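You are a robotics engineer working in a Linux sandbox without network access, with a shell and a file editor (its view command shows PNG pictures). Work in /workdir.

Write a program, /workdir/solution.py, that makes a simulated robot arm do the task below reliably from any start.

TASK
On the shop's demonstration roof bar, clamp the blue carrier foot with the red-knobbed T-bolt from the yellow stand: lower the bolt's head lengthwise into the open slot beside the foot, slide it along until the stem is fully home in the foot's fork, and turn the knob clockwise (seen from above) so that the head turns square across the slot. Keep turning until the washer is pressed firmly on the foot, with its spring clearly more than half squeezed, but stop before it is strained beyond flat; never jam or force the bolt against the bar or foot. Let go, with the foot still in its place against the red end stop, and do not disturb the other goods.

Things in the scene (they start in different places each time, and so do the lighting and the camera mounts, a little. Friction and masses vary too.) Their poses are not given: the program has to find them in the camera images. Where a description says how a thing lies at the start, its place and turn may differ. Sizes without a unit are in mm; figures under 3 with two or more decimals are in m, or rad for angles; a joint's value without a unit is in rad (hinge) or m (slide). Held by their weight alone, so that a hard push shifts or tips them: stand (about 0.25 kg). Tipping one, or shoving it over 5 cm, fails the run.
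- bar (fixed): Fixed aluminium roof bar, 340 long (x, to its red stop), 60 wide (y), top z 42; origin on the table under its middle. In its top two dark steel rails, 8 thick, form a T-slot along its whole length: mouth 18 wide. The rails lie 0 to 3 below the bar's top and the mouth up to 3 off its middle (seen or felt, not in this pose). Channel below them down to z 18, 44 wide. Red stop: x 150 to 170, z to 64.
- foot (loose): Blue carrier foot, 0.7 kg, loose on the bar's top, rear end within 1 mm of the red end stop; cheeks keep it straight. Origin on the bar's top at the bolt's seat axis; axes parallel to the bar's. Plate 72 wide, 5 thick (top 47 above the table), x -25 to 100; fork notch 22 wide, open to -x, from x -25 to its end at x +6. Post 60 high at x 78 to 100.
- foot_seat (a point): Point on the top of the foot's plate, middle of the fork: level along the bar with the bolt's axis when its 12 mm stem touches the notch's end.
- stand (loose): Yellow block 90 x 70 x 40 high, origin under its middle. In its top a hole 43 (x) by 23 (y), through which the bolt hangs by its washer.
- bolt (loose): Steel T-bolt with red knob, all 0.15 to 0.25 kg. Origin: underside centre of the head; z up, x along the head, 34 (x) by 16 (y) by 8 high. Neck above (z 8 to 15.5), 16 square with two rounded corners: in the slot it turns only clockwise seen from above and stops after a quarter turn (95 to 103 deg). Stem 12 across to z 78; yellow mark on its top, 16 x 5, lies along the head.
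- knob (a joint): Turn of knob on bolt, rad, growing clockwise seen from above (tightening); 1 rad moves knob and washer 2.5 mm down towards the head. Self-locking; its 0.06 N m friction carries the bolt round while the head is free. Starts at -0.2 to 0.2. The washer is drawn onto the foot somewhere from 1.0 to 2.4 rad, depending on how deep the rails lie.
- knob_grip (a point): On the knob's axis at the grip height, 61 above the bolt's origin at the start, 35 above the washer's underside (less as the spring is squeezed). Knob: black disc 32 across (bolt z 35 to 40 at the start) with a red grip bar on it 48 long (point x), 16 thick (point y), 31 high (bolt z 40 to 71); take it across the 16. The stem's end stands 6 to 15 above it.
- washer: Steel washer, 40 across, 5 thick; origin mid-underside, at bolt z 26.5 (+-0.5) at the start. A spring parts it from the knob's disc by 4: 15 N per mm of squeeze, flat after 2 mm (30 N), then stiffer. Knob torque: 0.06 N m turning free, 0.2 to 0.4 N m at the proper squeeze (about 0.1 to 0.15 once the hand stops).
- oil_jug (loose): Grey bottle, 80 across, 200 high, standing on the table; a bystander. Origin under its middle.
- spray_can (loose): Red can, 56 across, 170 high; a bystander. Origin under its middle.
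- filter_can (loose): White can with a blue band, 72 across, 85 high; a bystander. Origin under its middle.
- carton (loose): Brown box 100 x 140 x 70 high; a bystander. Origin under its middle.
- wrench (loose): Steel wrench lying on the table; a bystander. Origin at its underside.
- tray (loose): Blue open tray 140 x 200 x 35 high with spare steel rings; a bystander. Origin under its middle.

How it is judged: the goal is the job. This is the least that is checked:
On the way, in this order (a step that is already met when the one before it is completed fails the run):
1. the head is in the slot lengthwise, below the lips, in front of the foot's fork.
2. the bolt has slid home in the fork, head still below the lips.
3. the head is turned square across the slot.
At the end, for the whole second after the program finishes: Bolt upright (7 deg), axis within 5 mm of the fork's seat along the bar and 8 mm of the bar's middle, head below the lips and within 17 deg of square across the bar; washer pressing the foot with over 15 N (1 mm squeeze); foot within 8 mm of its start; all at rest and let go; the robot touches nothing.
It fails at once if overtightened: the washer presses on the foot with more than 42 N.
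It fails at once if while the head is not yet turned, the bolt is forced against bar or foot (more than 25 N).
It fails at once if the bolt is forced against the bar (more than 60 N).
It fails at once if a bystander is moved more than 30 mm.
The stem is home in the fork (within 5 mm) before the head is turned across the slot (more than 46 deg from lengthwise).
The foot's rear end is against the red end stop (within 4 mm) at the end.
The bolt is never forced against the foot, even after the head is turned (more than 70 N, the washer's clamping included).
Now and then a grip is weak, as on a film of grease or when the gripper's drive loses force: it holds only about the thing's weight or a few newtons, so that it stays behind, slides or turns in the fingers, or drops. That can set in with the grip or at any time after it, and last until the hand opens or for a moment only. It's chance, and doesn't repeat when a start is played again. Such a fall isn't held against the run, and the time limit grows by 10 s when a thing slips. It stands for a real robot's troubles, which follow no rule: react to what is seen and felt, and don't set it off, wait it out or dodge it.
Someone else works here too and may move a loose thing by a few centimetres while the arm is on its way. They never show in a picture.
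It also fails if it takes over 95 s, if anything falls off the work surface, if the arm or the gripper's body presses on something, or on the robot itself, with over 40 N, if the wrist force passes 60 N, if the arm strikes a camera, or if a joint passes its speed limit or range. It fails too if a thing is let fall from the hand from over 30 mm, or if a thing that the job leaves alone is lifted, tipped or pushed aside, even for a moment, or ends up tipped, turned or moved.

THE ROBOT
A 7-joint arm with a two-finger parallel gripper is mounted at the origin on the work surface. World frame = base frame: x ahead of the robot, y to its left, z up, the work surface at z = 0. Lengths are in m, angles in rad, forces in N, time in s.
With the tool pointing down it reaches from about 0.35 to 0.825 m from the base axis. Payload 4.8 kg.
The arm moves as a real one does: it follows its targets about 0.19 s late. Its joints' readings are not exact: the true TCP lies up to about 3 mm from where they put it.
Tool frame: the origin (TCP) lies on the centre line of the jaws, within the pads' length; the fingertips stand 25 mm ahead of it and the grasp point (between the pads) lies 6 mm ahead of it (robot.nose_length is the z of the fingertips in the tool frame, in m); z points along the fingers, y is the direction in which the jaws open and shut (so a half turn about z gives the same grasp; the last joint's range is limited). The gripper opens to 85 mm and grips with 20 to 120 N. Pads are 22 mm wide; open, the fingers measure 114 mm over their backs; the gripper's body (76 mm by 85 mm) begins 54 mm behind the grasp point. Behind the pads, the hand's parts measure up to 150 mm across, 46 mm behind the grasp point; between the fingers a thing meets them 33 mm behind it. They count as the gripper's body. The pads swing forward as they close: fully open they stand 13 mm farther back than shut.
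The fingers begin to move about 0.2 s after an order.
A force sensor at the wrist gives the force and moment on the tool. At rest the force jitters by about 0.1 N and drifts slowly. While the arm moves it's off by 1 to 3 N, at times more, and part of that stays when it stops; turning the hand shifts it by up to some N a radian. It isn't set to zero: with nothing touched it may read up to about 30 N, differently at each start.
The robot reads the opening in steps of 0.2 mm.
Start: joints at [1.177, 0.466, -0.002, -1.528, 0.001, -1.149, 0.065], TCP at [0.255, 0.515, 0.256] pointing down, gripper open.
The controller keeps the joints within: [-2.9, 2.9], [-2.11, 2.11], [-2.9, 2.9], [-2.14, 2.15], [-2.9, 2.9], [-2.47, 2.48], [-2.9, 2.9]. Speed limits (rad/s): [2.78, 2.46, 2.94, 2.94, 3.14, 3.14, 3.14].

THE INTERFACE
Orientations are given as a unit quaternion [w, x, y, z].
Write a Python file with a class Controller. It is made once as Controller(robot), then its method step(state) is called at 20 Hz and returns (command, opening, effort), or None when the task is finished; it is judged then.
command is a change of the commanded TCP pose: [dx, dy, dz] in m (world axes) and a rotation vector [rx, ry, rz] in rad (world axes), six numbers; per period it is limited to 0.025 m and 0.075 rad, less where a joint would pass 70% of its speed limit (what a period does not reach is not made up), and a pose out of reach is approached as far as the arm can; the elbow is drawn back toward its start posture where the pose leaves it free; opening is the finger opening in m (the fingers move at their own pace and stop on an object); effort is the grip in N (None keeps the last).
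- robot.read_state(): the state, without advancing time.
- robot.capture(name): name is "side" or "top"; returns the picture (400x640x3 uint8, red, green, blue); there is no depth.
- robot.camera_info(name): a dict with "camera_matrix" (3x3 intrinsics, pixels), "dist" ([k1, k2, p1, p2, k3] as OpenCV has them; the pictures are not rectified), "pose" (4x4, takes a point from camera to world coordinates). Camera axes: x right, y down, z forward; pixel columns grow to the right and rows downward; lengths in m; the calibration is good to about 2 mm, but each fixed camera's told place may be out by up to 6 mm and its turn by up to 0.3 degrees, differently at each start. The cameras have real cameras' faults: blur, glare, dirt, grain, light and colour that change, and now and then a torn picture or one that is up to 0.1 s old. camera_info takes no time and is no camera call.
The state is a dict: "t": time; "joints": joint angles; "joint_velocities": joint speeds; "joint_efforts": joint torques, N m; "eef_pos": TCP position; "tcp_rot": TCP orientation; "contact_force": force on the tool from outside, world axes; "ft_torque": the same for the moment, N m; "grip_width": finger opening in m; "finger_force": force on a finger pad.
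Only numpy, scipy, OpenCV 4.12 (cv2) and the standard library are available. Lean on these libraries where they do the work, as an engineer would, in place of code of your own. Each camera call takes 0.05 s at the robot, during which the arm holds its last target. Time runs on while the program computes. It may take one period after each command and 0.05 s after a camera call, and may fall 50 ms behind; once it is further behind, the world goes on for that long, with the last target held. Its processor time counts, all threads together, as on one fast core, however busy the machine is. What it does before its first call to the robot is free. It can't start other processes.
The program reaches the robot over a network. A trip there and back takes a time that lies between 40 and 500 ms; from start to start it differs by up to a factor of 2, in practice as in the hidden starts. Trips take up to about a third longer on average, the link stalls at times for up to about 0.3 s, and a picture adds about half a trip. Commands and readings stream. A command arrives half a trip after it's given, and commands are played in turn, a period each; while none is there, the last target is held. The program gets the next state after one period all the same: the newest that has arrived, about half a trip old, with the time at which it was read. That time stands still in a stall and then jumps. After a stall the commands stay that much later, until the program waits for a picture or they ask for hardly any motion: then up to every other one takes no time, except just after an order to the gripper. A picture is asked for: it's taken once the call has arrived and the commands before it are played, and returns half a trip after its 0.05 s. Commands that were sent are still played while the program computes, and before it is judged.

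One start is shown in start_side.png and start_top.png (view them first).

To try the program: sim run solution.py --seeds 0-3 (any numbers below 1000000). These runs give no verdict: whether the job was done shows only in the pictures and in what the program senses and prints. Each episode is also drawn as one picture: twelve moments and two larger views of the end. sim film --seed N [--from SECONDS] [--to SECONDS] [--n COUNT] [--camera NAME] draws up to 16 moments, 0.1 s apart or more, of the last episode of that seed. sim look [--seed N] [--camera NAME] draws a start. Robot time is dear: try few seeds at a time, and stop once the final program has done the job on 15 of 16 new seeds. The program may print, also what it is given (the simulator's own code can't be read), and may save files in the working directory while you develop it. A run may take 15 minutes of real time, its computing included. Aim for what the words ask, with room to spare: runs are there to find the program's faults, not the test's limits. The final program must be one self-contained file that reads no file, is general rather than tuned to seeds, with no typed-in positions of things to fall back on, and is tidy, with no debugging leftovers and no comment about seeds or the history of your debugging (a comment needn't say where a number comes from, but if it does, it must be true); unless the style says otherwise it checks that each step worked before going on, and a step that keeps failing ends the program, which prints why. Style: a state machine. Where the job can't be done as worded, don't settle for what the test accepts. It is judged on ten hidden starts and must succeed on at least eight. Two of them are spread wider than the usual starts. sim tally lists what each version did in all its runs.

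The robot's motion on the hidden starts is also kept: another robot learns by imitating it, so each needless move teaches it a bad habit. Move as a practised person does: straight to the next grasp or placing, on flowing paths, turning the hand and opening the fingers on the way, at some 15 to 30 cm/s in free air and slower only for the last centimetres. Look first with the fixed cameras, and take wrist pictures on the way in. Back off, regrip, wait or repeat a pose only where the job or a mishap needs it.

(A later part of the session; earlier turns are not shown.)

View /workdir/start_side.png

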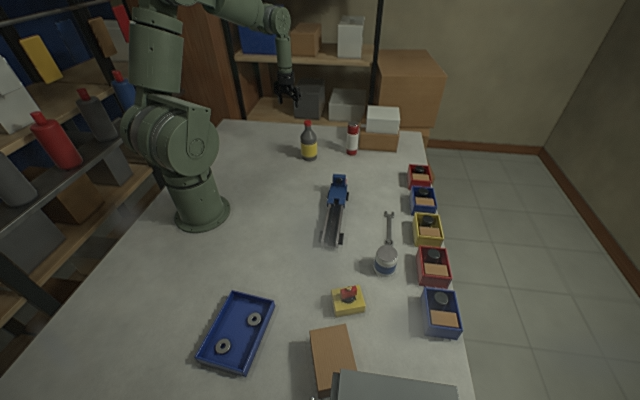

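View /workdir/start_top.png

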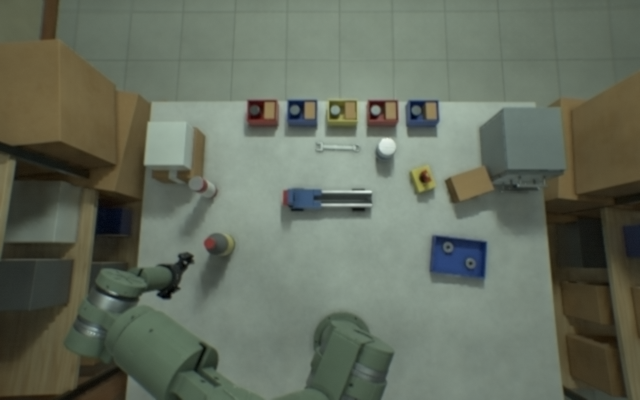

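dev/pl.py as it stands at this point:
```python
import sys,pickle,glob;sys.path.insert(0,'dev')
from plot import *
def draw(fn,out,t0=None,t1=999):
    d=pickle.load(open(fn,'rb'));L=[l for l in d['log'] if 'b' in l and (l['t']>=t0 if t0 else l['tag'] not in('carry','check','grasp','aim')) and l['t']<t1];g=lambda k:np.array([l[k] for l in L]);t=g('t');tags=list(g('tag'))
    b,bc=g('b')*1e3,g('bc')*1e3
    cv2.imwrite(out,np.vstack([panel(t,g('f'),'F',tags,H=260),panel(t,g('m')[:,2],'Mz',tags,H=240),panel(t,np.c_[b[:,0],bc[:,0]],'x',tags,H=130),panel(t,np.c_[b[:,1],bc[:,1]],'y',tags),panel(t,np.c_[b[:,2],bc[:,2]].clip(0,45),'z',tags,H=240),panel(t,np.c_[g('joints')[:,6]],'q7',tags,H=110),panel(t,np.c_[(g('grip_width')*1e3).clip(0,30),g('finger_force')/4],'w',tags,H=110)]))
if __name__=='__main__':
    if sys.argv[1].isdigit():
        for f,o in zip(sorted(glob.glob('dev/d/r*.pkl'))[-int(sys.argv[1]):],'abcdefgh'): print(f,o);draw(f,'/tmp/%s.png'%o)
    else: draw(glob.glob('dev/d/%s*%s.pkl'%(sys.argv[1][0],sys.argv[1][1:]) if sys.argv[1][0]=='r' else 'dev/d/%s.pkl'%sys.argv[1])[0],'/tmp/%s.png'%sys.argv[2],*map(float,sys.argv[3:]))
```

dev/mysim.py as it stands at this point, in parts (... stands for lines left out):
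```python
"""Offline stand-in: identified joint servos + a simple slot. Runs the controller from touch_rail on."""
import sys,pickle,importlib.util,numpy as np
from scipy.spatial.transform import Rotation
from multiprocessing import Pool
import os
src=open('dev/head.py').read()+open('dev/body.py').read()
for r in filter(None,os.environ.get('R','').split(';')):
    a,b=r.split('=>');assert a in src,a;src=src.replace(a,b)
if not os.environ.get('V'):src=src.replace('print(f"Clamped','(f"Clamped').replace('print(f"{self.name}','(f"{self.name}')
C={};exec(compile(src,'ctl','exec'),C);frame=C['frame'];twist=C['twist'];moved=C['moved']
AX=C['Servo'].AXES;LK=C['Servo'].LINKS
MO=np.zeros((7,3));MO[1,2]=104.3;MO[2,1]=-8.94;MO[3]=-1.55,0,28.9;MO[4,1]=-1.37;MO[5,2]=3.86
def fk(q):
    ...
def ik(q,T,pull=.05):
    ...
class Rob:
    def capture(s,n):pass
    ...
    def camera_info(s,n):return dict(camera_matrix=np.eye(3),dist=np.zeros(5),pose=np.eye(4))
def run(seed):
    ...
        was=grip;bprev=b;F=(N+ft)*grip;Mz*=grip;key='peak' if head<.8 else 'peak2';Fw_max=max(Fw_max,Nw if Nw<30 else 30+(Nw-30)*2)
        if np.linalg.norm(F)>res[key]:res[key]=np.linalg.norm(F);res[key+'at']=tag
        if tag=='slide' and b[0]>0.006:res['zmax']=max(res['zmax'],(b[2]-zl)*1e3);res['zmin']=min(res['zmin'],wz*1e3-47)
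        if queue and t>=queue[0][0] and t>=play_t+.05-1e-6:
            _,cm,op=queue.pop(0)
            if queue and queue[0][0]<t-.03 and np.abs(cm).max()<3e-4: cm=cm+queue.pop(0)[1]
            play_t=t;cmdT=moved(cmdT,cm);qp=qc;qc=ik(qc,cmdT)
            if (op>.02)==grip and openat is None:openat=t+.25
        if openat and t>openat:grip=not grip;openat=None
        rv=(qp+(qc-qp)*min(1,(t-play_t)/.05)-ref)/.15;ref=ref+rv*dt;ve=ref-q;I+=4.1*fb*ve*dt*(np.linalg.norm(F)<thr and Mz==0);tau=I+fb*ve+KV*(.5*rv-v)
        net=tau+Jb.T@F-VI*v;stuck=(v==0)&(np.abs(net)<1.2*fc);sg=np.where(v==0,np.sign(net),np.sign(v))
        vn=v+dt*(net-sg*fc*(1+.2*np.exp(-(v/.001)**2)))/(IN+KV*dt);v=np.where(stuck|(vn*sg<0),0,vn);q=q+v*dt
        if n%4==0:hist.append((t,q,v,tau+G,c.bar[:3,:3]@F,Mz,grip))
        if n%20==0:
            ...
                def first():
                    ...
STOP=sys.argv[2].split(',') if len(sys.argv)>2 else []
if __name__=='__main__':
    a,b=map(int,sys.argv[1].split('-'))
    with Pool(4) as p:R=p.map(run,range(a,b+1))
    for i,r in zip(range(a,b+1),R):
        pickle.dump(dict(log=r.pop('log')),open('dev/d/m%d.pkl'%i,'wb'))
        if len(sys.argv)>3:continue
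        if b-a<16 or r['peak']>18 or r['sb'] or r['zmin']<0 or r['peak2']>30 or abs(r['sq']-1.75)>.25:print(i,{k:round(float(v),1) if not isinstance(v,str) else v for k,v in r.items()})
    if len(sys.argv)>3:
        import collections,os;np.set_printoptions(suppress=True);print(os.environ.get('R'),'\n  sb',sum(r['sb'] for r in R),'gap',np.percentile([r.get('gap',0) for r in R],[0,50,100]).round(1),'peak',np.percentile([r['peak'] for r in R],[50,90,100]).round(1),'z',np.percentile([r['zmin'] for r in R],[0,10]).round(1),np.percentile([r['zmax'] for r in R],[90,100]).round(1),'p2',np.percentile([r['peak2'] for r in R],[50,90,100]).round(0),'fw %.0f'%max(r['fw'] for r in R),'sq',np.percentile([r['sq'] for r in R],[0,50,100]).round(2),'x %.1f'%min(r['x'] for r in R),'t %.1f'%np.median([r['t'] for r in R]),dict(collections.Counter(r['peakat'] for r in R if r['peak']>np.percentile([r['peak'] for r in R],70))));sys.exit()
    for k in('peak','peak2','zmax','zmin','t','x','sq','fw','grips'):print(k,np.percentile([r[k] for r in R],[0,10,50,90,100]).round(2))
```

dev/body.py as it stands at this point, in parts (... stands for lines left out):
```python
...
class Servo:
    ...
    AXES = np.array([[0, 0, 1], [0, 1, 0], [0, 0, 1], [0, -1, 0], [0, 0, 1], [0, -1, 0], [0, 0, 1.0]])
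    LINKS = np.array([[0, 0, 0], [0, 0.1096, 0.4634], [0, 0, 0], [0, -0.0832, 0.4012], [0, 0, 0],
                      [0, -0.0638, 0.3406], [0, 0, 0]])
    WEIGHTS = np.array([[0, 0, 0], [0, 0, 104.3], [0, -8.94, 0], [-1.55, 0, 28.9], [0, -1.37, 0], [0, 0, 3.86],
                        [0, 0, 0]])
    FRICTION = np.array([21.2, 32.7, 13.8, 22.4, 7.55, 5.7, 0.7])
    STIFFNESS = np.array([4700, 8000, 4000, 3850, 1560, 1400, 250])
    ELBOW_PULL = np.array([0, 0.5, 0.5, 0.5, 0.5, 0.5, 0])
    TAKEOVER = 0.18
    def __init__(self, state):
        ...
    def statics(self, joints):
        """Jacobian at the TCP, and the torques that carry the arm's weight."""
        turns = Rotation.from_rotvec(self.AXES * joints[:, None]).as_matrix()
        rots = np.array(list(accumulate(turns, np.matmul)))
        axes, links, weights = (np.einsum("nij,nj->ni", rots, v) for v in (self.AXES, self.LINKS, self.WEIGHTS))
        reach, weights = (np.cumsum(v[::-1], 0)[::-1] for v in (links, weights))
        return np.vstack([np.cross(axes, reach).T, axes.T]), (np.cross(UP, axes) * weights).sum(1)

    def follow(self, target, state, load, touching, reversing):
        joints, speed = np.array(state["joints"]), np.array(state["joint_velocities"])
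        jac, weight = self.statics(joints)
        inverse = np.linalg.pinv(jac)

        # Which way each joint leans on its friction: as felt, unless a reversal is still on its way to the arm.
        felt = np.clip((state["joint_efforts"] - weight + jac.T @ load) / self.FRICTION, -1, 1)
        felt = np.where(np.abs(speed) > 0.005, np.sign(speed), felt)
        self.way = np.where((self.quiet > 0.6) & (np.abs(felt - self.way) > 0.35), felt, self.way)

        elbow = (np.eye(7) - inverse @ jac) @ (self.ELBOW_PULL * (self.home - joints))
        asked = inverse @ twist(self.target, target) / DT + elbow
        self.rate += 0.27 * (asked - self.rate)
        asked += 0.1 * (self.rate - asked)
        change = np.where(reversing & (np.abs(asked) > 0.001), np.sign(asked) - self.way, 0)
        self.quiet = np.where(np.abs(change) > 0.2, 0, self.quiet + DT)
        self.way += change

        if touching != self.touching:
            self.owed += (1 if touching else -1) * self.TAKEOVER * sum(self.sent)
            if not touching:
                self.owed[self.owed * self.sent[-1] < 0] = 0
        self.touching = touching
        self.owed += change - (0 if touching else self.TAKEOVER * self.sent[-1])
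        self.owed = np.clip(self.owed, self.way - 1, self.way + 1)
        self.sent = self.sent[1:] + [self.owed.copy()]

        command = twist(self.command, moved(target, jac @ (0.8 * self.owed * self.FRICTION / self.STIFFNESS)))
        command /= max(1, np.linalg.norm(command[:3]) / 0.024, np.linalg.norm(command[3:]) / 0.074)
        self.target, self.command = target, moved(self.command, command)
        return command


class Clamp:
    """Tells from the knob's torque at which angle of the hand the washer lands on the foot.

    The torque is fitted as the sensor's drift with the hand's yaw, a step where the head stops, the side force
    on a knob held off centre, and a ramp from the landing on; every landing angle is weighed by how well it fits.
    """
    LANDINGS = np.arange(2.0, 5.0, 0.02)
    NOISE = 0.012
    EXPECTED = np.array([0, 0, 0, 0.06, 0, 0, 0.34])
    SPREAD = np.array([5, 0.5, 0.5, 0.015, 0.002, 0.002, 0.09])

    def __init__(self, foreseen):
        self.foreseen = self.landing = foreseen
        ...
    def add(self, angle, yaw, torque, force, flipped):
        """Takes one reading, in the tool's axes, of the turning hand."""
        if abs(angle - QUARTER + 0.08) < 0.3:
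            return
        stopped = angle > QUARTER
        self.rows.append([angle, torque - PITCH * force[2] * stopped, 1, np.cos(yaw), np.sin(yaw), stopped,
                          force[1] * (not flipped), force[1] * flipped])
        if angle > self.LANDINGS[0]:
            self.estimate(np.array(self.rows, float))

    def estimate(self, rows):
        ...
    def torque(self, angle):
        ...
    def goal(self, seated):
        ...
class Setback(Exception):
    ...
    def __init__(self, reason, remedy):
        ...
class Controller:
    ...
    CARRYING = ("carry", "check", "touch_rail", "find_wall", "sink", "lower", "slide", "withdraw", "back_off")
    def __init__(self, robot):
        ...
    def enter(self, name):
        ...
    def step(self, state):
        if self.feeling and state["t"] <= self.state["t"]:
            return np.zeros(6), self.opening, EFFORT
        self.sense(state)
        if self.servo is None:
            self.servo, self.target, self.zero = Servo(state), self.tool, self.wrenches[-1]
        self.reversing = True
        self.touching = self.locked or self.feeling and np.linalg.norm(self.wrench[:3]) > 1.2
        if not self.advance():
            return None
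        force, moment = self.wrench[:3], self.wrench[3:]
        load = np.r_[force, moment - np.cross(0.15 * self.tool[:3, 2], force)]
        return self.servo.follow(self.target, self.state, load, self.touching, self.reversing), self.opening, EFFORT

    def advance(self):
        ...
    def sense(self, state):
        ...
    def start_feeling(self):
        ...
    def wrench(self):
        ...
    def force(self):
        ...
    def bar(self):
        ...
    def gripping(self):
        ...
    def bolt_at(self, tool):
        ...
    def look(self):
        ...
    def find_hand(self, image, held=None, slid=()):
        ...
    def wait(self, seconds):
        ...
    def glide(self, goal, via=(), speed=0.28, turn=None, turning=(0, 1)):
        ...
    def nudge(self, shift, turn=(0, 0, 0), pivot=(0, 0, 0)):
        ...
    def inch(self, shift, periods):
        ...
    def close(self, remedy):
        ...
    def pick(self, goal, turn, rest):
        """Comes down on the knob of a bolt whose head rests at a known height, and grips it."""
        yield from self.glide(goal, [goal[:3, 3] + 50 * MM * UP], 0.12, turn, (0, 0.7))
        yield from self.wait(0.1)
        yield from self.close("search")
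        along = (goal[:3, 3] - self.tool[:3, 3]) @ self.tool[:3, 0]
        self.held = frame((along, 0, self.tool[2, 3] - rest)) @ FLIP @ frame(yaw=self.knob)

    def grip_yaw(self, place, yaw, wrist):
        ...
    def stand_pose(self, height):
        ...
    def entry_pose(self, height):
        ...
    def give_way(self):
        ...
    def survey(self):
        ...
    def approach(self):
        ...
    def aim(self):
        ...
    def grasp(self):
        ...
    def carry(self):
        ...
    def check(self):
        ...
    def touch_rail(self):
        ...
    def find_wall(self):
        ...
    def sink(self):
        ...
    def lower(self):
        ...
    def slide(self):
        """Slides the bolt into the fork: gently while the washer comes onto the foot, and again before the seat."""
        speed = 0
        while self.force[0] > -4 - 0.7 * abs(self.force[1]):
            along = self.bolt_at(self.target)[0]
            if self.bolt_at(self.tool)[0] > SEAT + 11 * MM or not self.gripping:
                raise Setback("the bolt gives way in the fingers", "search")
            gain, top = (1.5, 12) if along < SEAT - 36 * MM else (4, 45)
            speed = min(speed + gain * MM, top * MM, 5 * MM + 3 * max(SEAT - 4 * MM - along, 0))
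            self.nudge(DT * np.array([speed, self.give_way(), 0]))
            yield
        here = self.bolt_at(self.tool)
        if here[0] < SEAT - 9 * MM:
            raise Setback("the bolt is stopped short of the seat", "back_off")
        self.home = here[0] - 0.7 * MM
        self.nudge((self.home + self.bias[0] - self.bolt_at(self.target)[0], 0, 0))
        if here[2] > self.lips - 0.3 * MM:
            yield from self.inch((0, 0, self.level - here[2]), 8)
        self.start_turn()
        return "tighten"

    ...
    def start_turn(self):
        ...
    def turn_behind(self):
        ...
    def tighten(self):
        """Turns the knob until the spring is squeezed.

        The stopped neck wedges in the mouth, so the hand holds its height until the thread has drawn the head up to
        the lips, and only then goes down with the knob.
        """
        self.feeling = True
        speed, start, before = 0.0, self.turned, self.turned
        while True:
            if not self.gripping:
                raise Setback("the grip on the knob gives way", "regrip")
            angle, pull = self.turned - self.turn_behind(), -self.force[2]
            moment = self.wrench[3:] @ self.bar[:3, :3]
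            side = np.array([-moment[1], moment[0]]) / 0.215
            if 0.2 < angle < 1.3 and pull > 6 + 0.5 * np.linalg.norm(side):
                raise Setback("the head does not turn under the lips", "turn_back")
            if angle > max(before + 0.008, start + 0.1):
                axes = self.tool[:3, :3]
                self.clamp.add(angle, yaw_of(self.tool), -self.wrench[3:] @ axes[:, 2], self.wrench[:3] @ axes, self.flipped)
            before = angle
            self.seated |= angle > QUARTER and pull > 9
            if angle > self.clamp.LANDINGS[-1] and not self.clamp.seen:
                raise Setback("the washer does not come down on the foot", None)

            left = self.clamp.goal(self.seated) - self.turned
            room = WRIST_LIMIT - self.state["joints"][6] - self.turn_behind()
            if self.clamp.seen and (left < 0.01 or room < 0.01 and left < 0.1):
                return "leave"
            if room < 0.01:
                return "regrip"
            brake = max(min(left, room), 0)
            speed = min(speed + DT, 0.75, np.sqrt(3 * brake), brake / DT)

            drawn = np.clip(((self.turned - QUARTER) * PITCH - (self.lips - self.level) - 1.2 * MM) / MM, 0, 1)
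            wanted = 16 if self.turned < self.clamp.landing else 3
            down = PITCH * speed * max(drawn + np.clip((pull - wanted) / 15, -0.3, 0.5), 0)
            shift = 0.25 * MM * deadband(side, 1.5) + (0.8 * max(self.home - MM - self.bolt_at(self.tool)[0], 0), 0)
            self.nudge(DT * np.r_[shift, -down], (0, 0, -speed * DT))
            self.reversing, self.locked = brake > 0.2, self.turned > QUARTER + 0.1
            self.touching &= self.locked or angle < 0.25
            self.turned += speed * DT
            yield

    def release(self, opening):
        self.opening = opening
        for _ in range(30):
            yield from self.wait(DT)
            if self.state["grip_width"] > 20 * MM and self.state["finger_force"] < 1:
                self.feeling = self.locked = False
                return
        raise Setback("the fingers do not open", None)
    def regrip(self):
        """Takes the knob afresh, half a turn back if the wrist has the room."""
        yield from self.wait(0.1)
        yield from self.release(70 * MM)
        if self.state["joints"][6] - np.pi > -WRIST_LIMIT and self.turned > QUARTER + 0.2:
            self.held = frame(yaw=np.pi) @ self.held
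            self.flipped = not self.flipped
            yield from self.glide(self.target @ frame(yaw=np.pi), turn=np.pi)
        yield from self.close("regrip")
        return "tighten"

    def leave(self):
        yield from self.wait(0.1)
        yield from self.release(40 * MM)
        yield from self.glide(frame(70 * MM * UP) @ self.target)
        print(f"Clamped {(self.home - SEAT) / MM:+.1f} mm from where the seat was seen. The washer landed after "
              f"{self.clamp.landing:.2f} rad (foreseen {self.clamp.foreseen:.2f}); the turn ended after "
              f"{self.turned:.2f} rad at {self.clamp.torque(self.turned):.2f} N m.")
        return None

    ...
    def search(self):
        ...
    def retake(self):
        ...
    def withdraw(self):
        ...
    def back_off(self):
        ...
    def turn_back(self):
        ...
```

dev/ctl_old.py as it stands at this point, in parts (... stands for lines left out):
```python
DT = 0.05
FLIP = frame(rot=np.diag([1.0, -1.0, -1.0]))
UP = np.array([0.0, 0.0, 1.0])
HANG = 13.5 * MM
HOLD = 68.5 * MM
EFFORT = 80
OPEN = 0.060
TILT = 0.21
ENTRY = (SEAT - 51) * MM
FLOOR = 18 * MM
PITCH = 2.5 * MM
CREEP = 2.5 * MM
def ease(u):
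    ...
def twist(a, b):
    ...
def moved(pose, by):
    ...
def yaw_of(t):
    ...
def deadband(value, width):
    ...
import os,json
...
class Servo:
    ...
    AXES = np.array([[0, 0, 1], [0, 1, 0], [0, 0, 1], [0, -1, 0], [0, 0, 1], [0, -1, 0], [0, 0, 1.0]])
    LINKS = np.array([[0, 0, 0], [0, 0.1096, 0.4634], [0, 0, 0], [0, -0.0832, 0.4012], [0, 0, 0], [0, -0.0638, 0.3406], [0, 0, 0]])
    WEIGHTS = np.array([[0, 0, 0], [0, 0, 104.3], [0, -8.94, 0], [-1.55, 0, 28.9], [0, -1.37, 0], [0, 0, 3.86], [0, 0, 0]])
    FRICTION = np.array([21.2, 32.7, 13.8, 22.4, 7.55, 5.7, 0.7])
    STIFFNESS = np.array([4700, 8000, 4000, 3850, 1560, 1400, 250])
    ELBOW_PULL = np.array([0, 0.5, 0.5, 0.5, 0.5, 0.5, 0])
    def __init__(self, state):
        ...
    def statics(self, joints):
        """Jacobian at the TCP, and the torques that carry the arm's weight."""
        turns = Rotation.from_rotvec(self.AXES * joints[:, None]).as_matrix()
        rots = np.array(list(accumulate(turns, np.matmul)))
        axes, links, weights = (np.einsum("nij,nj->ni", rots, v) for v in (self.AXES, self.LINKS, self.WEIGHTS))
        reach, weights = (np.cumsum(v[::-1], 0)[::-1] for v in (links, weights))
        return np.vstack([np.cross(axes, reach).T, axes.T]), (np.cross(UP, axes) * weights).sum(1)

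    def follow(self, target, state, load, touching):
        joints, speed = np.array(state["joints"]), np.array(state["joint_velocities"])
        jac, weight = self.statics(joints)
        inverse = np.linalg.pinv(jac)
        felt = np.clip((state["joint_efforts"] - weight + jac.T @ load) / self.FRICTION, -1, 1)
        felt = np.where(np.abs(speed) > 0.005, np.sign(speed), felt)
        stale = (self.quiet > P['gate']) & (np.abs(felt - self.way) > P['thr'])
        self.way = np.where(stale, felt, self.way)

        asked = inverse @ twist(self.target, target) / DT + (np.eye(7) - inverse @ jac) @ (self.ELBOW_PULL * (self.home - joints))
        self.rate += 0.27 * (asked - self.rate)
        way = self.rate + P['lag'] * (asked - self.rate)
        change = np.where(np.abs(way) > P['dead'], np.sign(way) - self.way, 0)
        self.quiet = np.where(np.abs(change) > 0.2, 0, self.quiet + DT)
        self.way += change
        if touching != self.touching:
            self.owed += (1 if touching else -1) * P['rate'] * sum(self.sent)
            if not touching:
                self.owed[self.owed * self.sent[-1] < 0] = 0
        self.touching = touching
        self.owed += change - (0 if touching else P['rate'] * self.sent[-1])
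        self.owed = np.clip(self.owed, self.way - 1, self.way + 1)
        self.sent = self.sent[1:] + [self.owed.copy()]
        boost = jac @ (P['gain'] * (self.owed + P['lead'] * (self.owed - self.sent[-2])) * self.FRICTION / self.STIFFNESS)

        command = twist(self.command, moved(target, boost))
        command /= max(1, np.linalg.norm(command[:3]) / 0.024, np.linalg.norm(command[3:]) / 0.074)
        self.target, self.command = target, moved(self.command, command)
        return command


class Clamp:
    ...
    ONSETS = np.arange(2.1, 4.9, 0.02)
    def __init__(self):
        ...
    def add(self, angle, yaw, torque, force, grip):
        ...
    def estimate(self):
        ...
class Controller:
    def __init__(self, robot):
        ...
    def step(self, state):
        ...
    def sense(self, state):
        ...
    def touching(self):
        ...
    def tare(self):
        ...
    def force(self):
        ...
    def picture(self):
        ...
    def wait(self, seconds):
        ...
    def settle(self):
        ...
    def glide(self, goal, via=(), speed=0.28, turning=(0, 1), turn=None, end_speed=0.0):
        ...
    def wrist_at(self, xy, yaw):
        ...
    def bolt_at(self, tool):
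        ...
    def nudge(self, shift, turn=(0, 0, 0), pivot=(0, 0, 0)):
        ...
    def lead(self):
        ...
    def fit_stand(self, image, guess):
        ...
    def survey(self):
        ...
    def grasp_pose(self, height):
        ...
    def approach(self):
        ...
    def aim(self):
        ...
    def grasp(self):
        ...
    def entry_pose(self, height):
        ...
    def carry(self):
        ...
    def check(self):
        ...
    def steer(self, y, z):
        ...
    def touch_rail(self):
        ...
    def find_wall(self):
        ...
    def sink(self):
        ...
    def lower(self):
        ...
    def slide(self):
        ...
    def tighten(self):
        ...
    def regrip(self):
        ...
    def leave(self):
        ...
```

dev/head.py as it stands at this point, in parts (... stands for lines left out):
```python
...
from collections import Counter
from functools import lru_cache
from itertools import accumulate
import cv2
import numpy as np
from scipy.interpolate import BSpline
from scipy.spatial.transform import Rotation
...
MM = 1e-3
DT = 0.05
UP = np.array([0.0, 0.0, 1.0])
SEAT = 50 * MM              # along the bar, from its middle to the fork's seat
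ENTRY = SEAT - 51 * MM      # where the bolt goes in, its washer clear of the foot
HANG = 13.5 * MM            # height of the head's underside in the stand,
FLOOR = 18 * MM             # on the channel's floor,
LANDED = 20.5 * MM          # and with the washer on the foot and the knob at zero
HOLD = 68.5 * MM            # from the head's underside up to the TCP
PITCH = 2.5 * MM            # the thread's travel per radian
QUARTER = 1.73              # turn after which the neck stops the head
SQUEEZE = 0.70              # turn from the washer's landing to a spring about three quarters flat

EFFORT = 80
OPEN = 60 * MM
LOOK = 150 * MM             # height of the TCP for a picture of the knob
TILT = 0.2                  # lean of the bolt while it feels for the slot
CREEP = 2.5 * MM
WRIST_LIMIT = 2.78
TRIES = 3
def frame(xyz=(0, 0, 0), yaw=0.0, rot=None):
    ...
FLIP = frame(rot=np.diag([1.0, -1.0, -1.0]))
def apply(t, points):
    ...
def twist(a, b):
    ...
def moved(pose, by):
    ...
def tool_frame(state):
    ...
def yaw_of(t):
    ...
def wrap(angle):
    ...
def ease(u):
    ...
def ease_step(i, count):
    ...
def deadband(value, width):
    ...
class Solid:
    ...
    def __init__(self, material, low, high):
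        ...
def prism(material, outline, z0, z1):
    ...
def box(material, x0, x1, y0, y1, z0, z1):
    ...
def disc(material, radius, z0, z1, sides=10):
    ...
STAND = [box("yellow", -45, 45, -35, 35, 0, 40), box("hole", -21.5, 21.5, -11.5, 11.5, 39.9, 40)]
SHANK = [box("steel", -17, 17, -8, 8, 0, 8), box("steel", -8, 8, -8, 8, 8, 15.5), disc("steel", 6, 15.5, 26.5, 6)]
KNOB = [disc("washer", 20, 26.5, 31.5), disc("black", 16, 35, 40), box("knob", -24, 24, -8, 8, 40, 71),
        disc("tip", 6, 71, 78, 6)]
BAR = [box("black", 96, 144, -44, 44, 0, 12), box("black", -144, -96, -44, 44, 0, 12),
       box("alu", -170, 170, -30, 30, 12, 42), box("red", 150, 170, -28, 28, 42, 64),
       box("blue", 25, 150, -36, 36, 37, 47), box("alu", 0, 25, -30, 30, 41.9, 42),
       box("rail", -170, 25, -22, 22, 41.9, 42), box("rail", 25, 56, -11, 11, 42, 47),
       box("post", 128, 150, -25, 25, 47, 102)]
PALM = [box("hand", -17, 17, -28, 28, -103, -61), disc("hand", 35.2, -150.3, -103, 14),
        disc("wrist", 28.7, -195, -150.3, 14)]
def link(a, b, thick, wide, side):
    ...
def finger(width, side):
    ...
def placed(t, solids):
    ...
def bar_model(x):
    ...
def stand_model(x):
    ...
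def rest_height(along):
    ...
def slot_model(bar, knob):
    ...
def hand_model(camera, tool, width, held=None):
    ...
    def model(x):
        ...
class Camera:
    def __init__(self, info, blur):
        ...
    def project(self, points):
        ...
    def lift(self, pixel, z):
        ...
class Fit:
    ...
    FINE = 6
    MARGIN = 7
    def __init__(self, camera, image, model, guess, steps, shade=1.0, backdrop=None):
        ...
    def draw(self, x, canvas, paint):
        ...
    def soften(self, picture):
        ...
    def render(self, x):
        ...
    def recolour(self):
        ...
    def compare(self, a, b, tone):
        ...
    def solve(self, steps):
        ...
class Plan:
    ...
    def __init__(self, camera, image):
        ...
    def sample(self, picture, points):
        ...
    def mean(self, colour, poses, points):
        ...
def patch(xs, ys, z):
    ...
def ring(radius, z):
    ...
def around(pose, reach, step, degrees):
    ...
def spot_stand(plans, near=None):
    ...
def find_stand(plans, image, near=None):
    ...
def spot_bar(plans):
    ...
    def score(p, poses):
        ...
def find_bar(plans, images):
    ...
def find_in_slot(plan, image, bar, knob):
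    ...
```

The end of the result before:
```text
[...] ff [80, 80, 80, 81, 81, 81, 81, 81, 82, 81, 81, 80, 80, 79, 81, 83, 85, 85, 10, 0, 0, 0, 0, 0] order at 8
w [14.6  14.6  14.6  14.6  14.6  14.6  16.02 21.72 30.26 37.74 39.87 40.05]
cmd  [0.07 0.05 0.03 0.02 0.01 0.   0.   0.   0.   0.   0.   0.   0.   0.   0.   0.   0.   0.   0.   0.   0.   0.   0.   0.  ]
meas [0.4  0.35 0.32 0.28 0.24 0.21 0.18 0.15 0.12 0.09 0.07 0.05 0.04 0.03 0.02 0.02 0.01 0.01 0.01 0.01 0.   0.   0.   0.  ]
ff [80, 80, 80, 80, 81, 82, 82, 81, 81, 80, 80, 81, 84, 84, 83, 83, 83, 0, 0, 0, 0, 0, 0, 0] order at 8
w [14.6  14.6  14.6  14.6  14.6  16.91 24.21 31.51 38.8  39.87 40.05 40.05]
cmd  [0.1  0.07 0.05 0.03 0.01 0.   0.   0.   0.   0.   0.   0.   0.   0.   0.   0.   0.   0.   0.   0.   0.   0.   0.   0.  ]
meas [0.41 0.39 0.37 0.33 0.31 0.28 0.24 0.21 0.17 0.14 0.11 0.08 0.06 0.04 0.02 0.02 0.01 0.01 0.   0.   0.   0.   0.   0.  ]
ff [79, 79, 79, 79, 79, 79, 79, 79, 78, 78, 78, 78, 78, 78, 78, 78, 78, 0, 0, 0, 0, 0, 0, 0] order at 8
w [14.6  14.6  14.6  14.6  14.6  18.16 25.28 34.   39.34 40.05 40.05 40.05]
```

```bash
cd /workdir; export OMP_NUM_THREADS=1; python3 - <<'E'
s=open('dev/body.py').read()
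a=s.index("            if self.clamp.seen and (left < 0.01");b=s.index("            drawn = np.clip")
s=s[:a]+"""            brake = max(min(left, room), 0)
            speed = min(speed + DT, 0.75, np.sqrt(8 * brake), brake / DT)

"""+s[b:]
s=s.replace("""            self.reversing, self.locked = brake > 0.2, self.turned > QUARTER + 0.1
            self.touching &= self.locked or angle < 0.25
            self.turned += speed * DT
            yield
""","""            self.turned += speed * DT
            self.locked = self.turned > QUARTER + 0.1
            self.touching &= self.locked or angle < 0.25

            # The fingers answer later than the arm, so they are told to open as the turn runs out.
            if brake < 0.04 and self.clamp.seen and left < 0.12:
                return "leave"
            if room < 0.04:
                return "regrip"
            yield
""")
s=s.replace("""        yield from self.wait(0.1)
        yield from self.release(""","""        yield from self.release(""")
open('dev/body.py','w').write(s)
s=open('dev/mysim.py').read()
s=s.replace("openat=t+.25","openat=t+.29")
s=s.replace("src=open('dev/head.py').read()+open('dev/body.py').read()","src=(open('dev/head.py').read()+open('dev/body.py').read()).replace('np.tan(TILT) - 0.85 * MM','np.tan(TILT)')")
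open('dev/mysim.py','w').write(s)
E
for r in '' 'self.reversing = not self.locked=>pass' '1.0 * MM * np.sign=>0 * MM * np.sign' '1.0 * MM * np.sign=>2 * MM * np.sign' 'self.sign * 0.8 * MM * ease_step=>self.sign * 0.3 * MM * ease_step' 'self.sign * 0.8 * MM * ease_step=>self.sign * 0 * MM * ease_step' 'if self.feeling and state["t"] <=>if False and state["t"] <' ' - 1.2 * MM) / MM, 0, 1)=> - .4 * MM) / MM, 0, 1)'; do R="$r" python3 dev/mysim.py 0-47 none q; done
```

```text
 
  sb 0 gap [0.9 1.8 4. ] peak [12.2 14.6 15.9] z [-0.3  0.4] [-0.4  0.8] p2 [21. 32. 45.] fw 141 sq [1.61 1.71 2.95] x -2.0 t 20.4 {'find_wall': 5, 'lower': 5, 'sink': 4, 'tighten': 1}
self.reversing = not self.locked=>pass 
  sb 0 gap [0.9 1.8 4. ] peak [12.2 14.6 15.9] z [-0.3  0.4] [-0.4  0.8] p2 [19. 25. 29.] fw 140 sq [1.6  1.7  2.95] x -1.4 t 20.4 {'find_wall': 5, 'lower': 5, 'sink': 4, 'tighten': 1}
1.0 * MM * np.sign=>0 * MM * np.sign 
  sb 1 gap [0.3 1.8 2.6] peak [12.2 14.5 15.7] z [-1.   0.4] [-0.6 -0.2] p2 [22. 27. 40.] fw 30 sq [0.66 1.7  2.  ] x -1.3 t 20.4 {'find_wall': 5, 'lower': 5, 'sink': 5}
1.0 * MM * np.sign=>2 * MM * np.sign 
  sb 0 gap [0.1 1.8 2.9] peak [12.3 14.6 16.9] z [-0.6  0.2] [-0.2  1.3] p2 [21. 29. 45.] fw 29 sq [0.73 1.7  1.94] x -1.8 t 20.4 {'find_wall': 5, 'lower': 6, 'sink': 4}
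self.sign * 0.8 * MM * ease_step=>self.sign * 0.3 * MM * ease_step 
  sb 0 gap [0.4 1.8 3.5] peak [12.2 14.5 15.5] z [-0.5  0.2] [-0.2  0.6] p2 [22. 30. 45.] fw 36 sq [1.29 1.71 2.19] x -1.8 t 20.3 {'find_wall': 5, 'lower': 5, 'sink': 5}
self.sign * 0.8 * MM * ease_step=>self.sign * 0 * MM * ease_step 
  sb 1 gap [0.3 1.8 4.1] peak [12.2 14.5 15.4] z [-1.   0.4] [-0.4  1. ] p2 [23. 35. 46.] fw 44 sq [1.38 1.7  1.8 ] x -1.4 t 20.4 {'find_wall': 5, 'lower': 5, 'sink': 4, 'slide': 1}
if self.feeling and state["t"] <=>if False and state["t"] < 
  sb 0 gap [0.9 1.9 2.8] peak [12.4 14.7 15.9] z [-0.6  0.2] [-0.4 -0.2] p2 [22. 27. 40.] fw 55 sq [-0.11  1.7   2.53] x -1.8 t 20.1 {'find_wall': 5, 'lower': 5, 'sink': 5}
 - 1.2 * MM) / MM, 0, 1)=> - .4 * MM) / MM, 0, 1) 
  sb 0 gap [0.9 1.8 4. ] peak [12.2 14.6 15.9] z [-0.3  0.4] [-0.4  0.8] p2 [19. 35. 47.] fw 138 sq [1.51 1.7  2.82] x -2.1 t 20.4 {'find_wall': 5, 'lower': 5, 'sink': 4, 'tighten': 1}
```

```bash
cd /workdir; export OMP_NUM_THREADS=1; sed -i '/self.reversing = not self.locked/d' dev/body.py; sed -i "s/abs(r\['sq'\]-1.75)>.25/abs(r['sq']-1.7)>.2/" dev/mysim.py;  V=1 python3 dev/mysim.py 0-95 none | grep -v Clamped
```

```text
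4 {'peak': 15.3, 'zmax': 0.8, 'zmin': 1.5, 'peak2': 19.8, 'peakat': 'tighten', 'peak2at': 'tighten', 'gap': 4.0, 't': 19.8, 'end': 'leave', 'x': 0.7, 'sq': 2.4, 'fw': 140.5, 'grips': 0.0, 'sb': 0.0}
26 {'peak': 12.6, 'zmax': -1.4, 'zmin': -0.2, 'peak2': 19.2, 'peakat': 'lower', 'peak2at': 'leave', 'gap': 2.1, 't': 19.4, 'end': 'leave', 'x': 0.0, 'sq': 1.7, 'fw': 24.8, 'grips': 0.0, 'sb': 0.0}
42 {'peak': 11.5, 'zmax': -0.4, 'zmin': 0.6, 'peak2': 14.2, 'peakat': 'sink', 'peak2at': 'leave', 'gap': 2.8, 't': 21.1, 'end': 'leave', 'x': -0.1, 'sq': 2.9, 'fw': 61.3, 'grips': 0.0, 'sb': 0.0}
43 {'peak': 12.5, 'zmax': -0.9, 'zmin': -0.3, 'peak2': 18.6, 'peakat': 'lower', 'gap': 1.5, 'peak2at': 'leave', 't': 18.4, 'end': 'leave', 'x': -0.8, 'sq': 1.9, 'fw': 28.9, 'grips': 0.0, 'sb': 0.0}
44 {'peak': 13.9, 'zmax': -0.6, 'zmin': -0.3, 'peak2': 24.0, 'peakat': 'find_wall', 'peak2at': 'tighten', 'gap': 2.3, 't': 20.6, 'end': 'leave', 'x': -1.2, 'sq': 1.7, 'fw': 25.6, 'grips': 0.0, 'sb': 0.0}
50 {'peak': 10.4, 'zmax': -1.9, 'zmin': 3.3, 'peak2': 21.4, 'peakat': 'find_wall', 'peak2at': 'tighten', 'gap': 2.4, 't': 25.6, 'end': 'leave', 'x': -0.5, 'sq': 1.5, 'fw': 21.9, 'grips': 1.0, 'sb': 0.0}
58 {'peak': 13.1, 'zmax': -1.8, 'zmin': 1.9, 'peak2': 21.5, 'peakat': 'lower', 'peak2at': 'regrip', 'gap': 2.4, 't': 24.3, 'end': 'leave', 'x': 0.3, 'sq': 1.5, 'fw': 22.0, 'grips': 1.0, 'sb': 0.0}
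68 {'peak': 11.7, 'zmax': -1.3, 'zmin': 2.2, 'peak2': 32.6, 'peakat': 'sink', 'peak2at': 'tighten', 'gap': 1.6, 't': 19.9, 'end': 'leave', 'x': -0.1, 'sq': 1.7, 'fw': 24.8, 'grips': 0.0, 'sb': 0.0}
78 {'peak': 14.1, 'zmax': -1.2, 'zmin': 1.7, 'peak2': 19.8, 'peakat': 'lower', 'peak2at': 'tighten', 'gap': 2.1, 't': 19.7, 'end': 'leave', 'x': -0.6, 'sq': 1.5, 'fw': 21.8, 'grips': 0.0, 'sb': 0.0}
83 {'peak': 13.9, 'zmax': 0.1, 'zmin': 2.0, 'peak2': 14.5, 'peakat': 'find_wall', 'peak2at': 'leave', 'gap': 2.0, 't': 19.9, 'end': 'leave', 'x': -0.0, 'sq': 2.0, 'fw': 30.5, 'grips': 0.0, 'sb': 0.0}
89 {'peak': 10.7, 'zmax': -0.5, 'zmin': 0.4, 'peak2': 15.1, 'peakat': 'lower', 'peak2at': 'tighten', 'gap': 1.3, 't': 20.2, 'end': 'leave', 'x': 0.6, 'sq': 1.3, 'fw': 18.8, 'grips': 0.0, 'sb': 0.0}
peak [ 8.85 10.34 12.24 14.72 15.97]
peak2 [13.71 15.2  19.88 24.35 32.59]
zmax [-2.58 -1.9  -1.13 -0.51  0.84]
zmin [-0.32  0.4   1.42  2.2   3.26]
t [18.4  19.25 20.38 25.18 26.45]
x [-1.4  -0.86  0.05  0.54  2.56]
sq [1.26 1.63 1.7  1.75 2.95]
fw [ 18.84  24.42  25.54  26.24 140.48]
grips [0. 0. 0. 1. 1.]
```

```bash
cd /workdir; export OMP_NUM_THREADS=1; python3 dev/pl.py m4 a 9; python3 dev/pl.py m42 b 9;python3 dev/pl.py m89 c 9; for i in 4 42 89; do V=1 python3 dev/mysim.py $i-$i none | head -1; done
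```

View /tmp/a.png

View /tmp/b.png

```text
4 {'peak': 15.3, 'zmax': 0.8, 'zmin': 1.5, 'peak2': 19.8, 'peakat': 'tighten', 'peak2at': 'tighten', 'gap': 4.0, 't': 19.8, 'end': 'leave', 'x': 0.7, 'sq': 2.4, 'fw': 140.5, 'grips': 0.0, 'sb': 0.0}
42 {'peak': 11.5, 'zmax': -0.4, 'zmin': 0.6, 'peak2': 14.2, 'peakat': 'sink', 'peak2at': 'leave', 'gap': 2.8, 't': 21.1, 'end': 'leave', 'x': -0.1, 'sq': 2.9, 'fw': 61.3, 'grips': 0.0, 'sb': 0.0}
89 {'peak': 10.7, 'zmax': -0.5, 'zmin': 0.4, 'peak2': 15.1, 'peakat': 'lower', 'peak2at': 'tighten', 'gap': 1.3, 't': 20.2, 'end': 'leave', 'x': 0.6, 'sq': 1.3, 'fw': 18.8, 'grips': 0.0, 'sb': 0.0}
```

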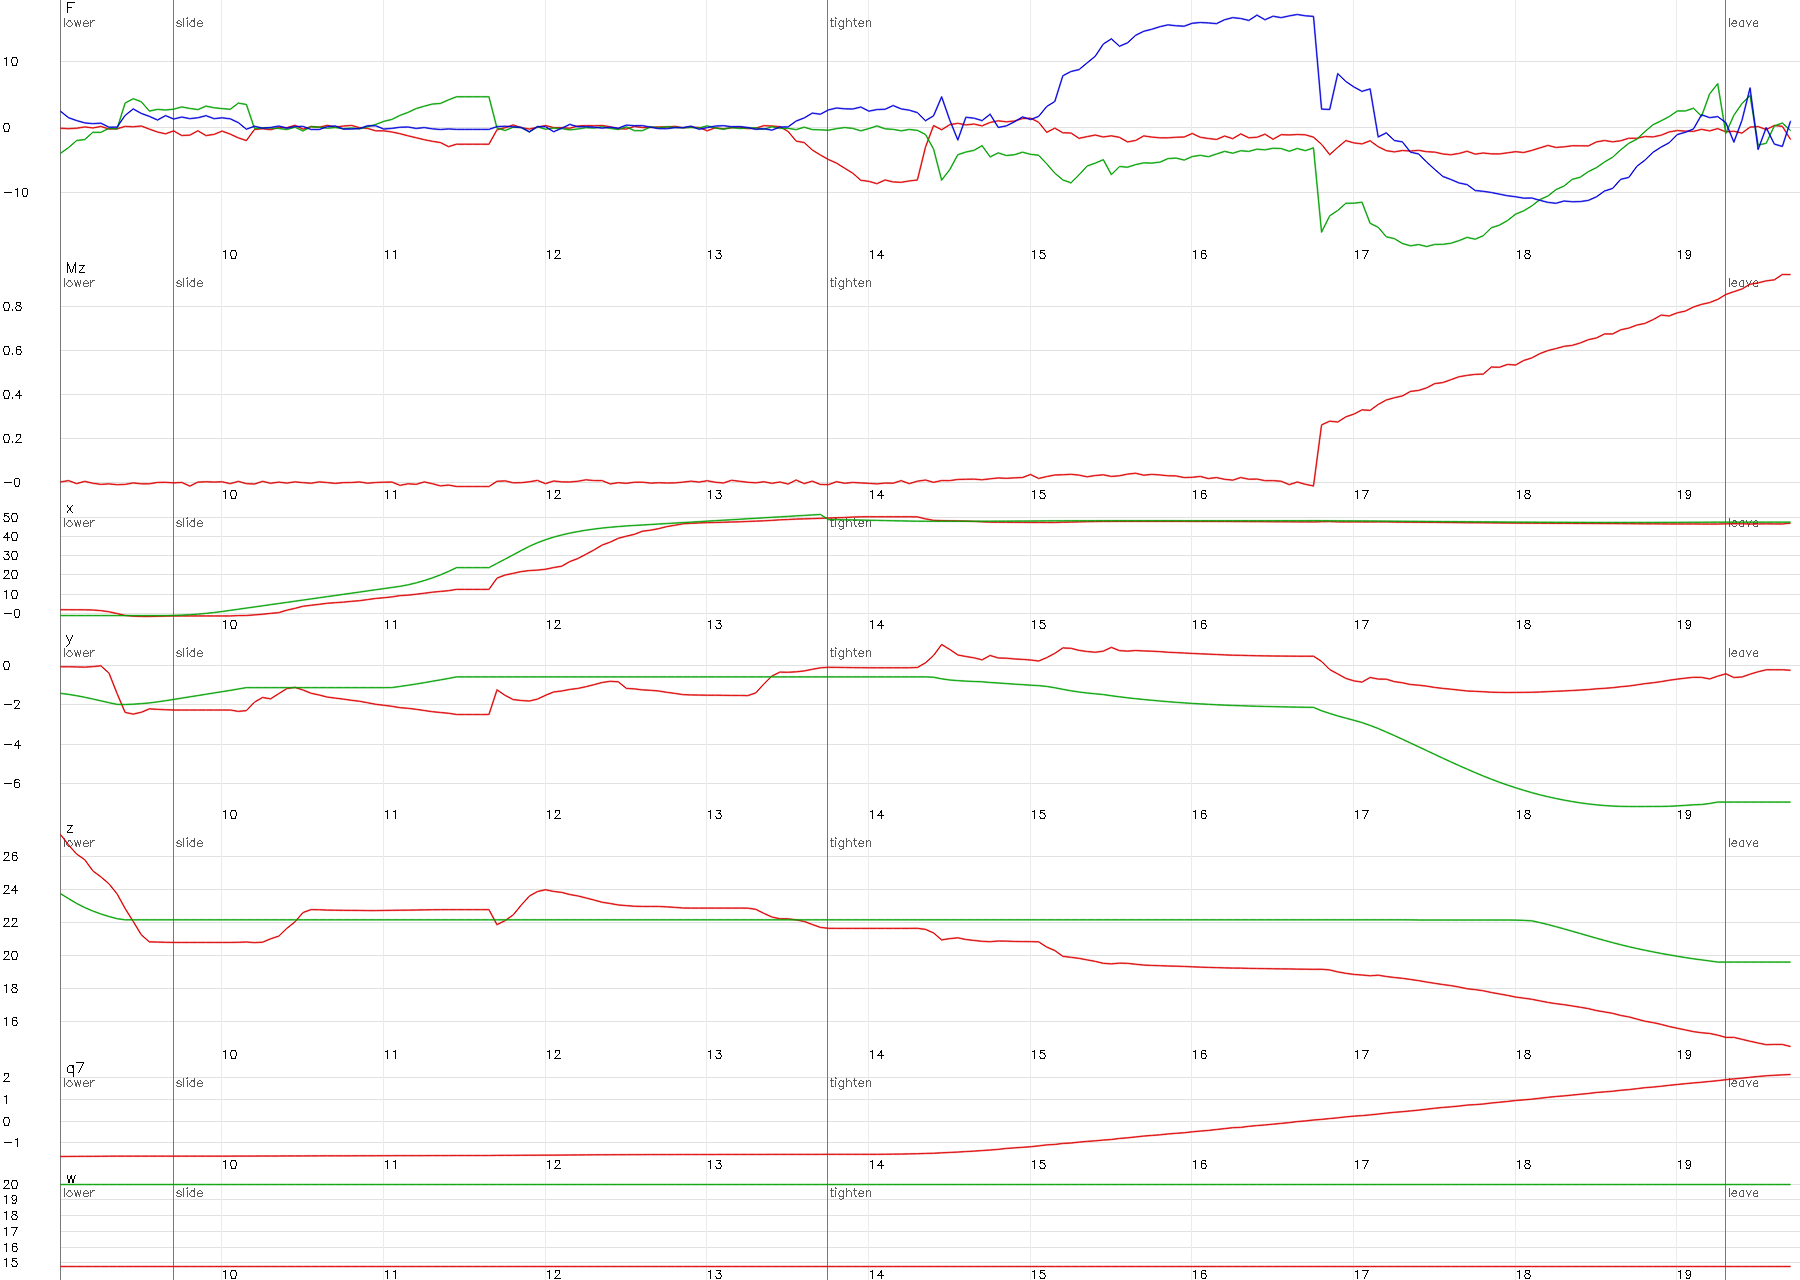

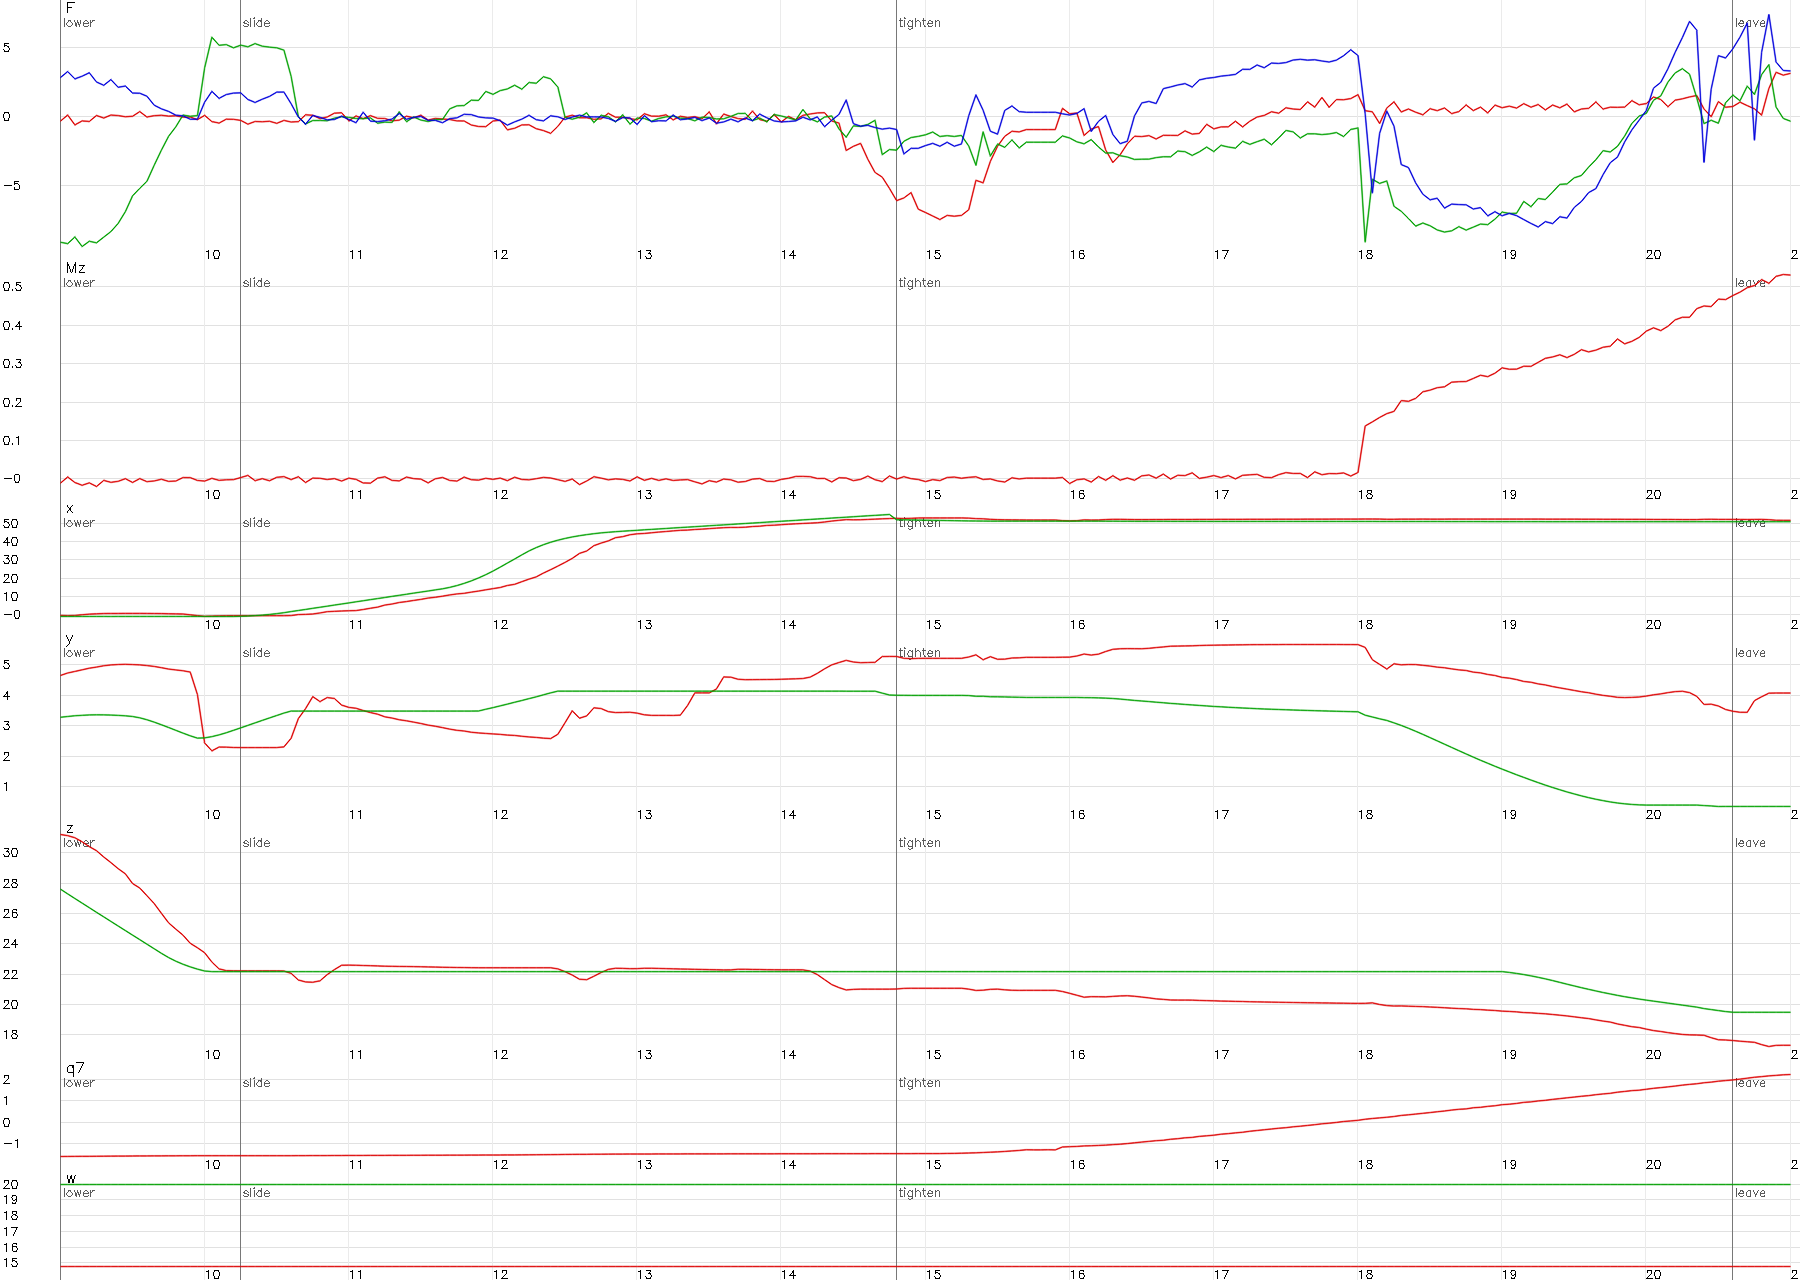

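```bash
cd /workdir; export OMP_NUM_THREADS=1; python3 - <<'E'
s=open('dev/body.py').read()
a=s.index("            drawn = np.clip");b=s.index("            shift = 0.25")
s=s[:a]+"""            here = self.bolt_at(self.tool)
            if self.locked:
                drawn = np.clip(((self.turned - QUARTER) * PITCH - GAP - 1.0 * MM) / MM, 0, 1)
                wanted = 16 if self.turned < self.clamp.landing else 3
                rise = -PITCH * speed * max(drawn + np.clip((pull - wanted) / 15, -0.3, 0.5), 0)
            else:
                height = np.interp(self.turned, [0.4, 0.9], [self.level, self.lips - GAP])
                rise = 1.3 * (height - here[2]) - 0.15 * MM * deadband(pull, 3)
"""+s[b:]
s=s.replace("self.home - MM - self.bolt_at(self.tool)[0]","self.home - MM - here[0]").replace("np.r_[shift, -down]","np.r_[shift, rise]")
s=s.replace("self.touching &= self.locked or angle < 0.25","self.touching = self.locked or np.linalg.norm(self.force) > 1.2 + 2 * angle")
s=s.replace("np.arange(2.0, 5.0, 0.02)","np.arange(1.4, 5.0, 0.02)").replace("if angle > self.LANDINGS[0]:\n","if stopped:\n")
s=s.replace("        self.reversing = True\n","").replace(", self.reversing), self",'), self').replace("touching, reversing):","touching):").replace("reversing & (np.abs(asked) > 0.001)","np.abs(asked) > 0.001")
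s=s.replace("            speed = min(speed + gain * MM, top * MM, 5 * MM + 3 * max(SEAT - 4 * MM - along, 0))\n            self.nudge(DT * np.array([speed, self.give_way(), 0]))","            speed = min(speed + gain * MM, top * MM, 5 * MM + 3 * max(SEAT - 4 * MM - along, 0))\n            self.nudge(DT * np.array([speed, self.give_way(), 0.0 * deadband(self.level - self.bolt_at(self.tool)[2], 0.4 * MM)]))")
open('dev/body.py','w').write(s)
s=open('dev/head.py').read()
s=s.replace("QUARTER = 1.73 ","GAP = 1.1 * MM              # left between head and lips while the head turns\nQUARTER = 1.73 ")
open('dev/head.py','w').write(s)
E
for r in '' '0.0 * deadband=>0.7 * deadband' '1.3 * (height=>0.8 * (height' '1.2 + 2 * angle=>1.2 + 0.5 * angle' '1.2 + 2 * angle=>1.2 + 9 * angle' 'GAP - 1.0 * MM=>GAP - 0.3 * MM'; do R="$r" python3 dev/mysim.py 0-95 none q; done; GREASE=1 python3 dev/mysim.py 0-47 none q
```

```text
 
  sb 0 gap [0.7 1.  1.7] peak [12.2 14.6 16. ] z [-0.3  0.4] [-0.5  0.8] p2 [21. 26. 32.] fw 28 sq [0.31 1.7  1.85] x -1.5 t 20.4 {'find_wall': 9, 'lower': 10, 'sink': 9, 'slide': 1}
0.0 * deadband=>0.7 * deadband 
  sb 0 gap [0.6 1.  1.7] peak [12.2 14.7 16. ] z [0.  0.5] [-0.1  0.8] p2 [21. 26. 32.] fw 28 sq [1.07 1.7  1.84] x -1.6 t 20.4 {'find_wall': 9, 'lower': 10, 'sink': 9, 'slide': 1}
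1.3 * (height=>0.8 * (height 
  sb 0 gap [0.9 1.2 2. ] peak [12.2 14.6 16. ] z [-0.3  0.4] [-0.5  0.8] p2 [20. 25. 31.] fw 28 sq [-0.07  1.7   1.85] x -1.5 t 20.4 {'find_wall': 9, 'lower': 10, 'sink': 9, 'slide': 1}
1.2 + 2 * angle=>1.2 + 0.5 * angle 
  sb 0 gap [0.7 1.  1.5] peak [12.2 14.6 16. ] z [-0.3  0.4] [-0.5  0.8] p2 [21. 26. 32.] fw 28 sq [1.45 1.7  1.85] x -1.5 t 20.4 {'find_wall': 9, 'lower': 10, 'sink': 9, 'slide': 1}
1.2 + 2 * angle=>1.2 + 9 * angle 
  sb 0 gap [0.7 1.  2.1] peak [12.2 14.6 16. ] z [-0.3  0.4] [-0.5  0.8] p2 [21. 26. 32.] fw 28 sq [0.67 1.7  1.85] x -1.4 t 20.4 {'find_wall': 9, 'lower': 10, 'sink': 9, 'slide': 1}
GAP - 1.0 * MM=>GAP - 0.3 * MM 
  sb 0 gap [0.7 1.  1.7] peak [12.2 14.6 16. ] z [-0.3  0.4] [-0.5  0.8] p2 [17. 23. 29.] fw 28 sq [0.55 1.7  1.86] x -1.5 t 20.4 {'find_wall': 9, 'lower': 10, 'sink': 9, 'slide': 1}
None 
  sb 0 gap [0.7 1.  1.7] peak [12.2 14.5 15.9] z [-0.3  0.4] [-0.4  0.8] p2 [ 9. 12. 17.] fw 38 sq [-0.03  1.21  2.27] x -1.7 t 20.0 {'find_wall': 5, 'lower': 5, 'sink': 5}
```

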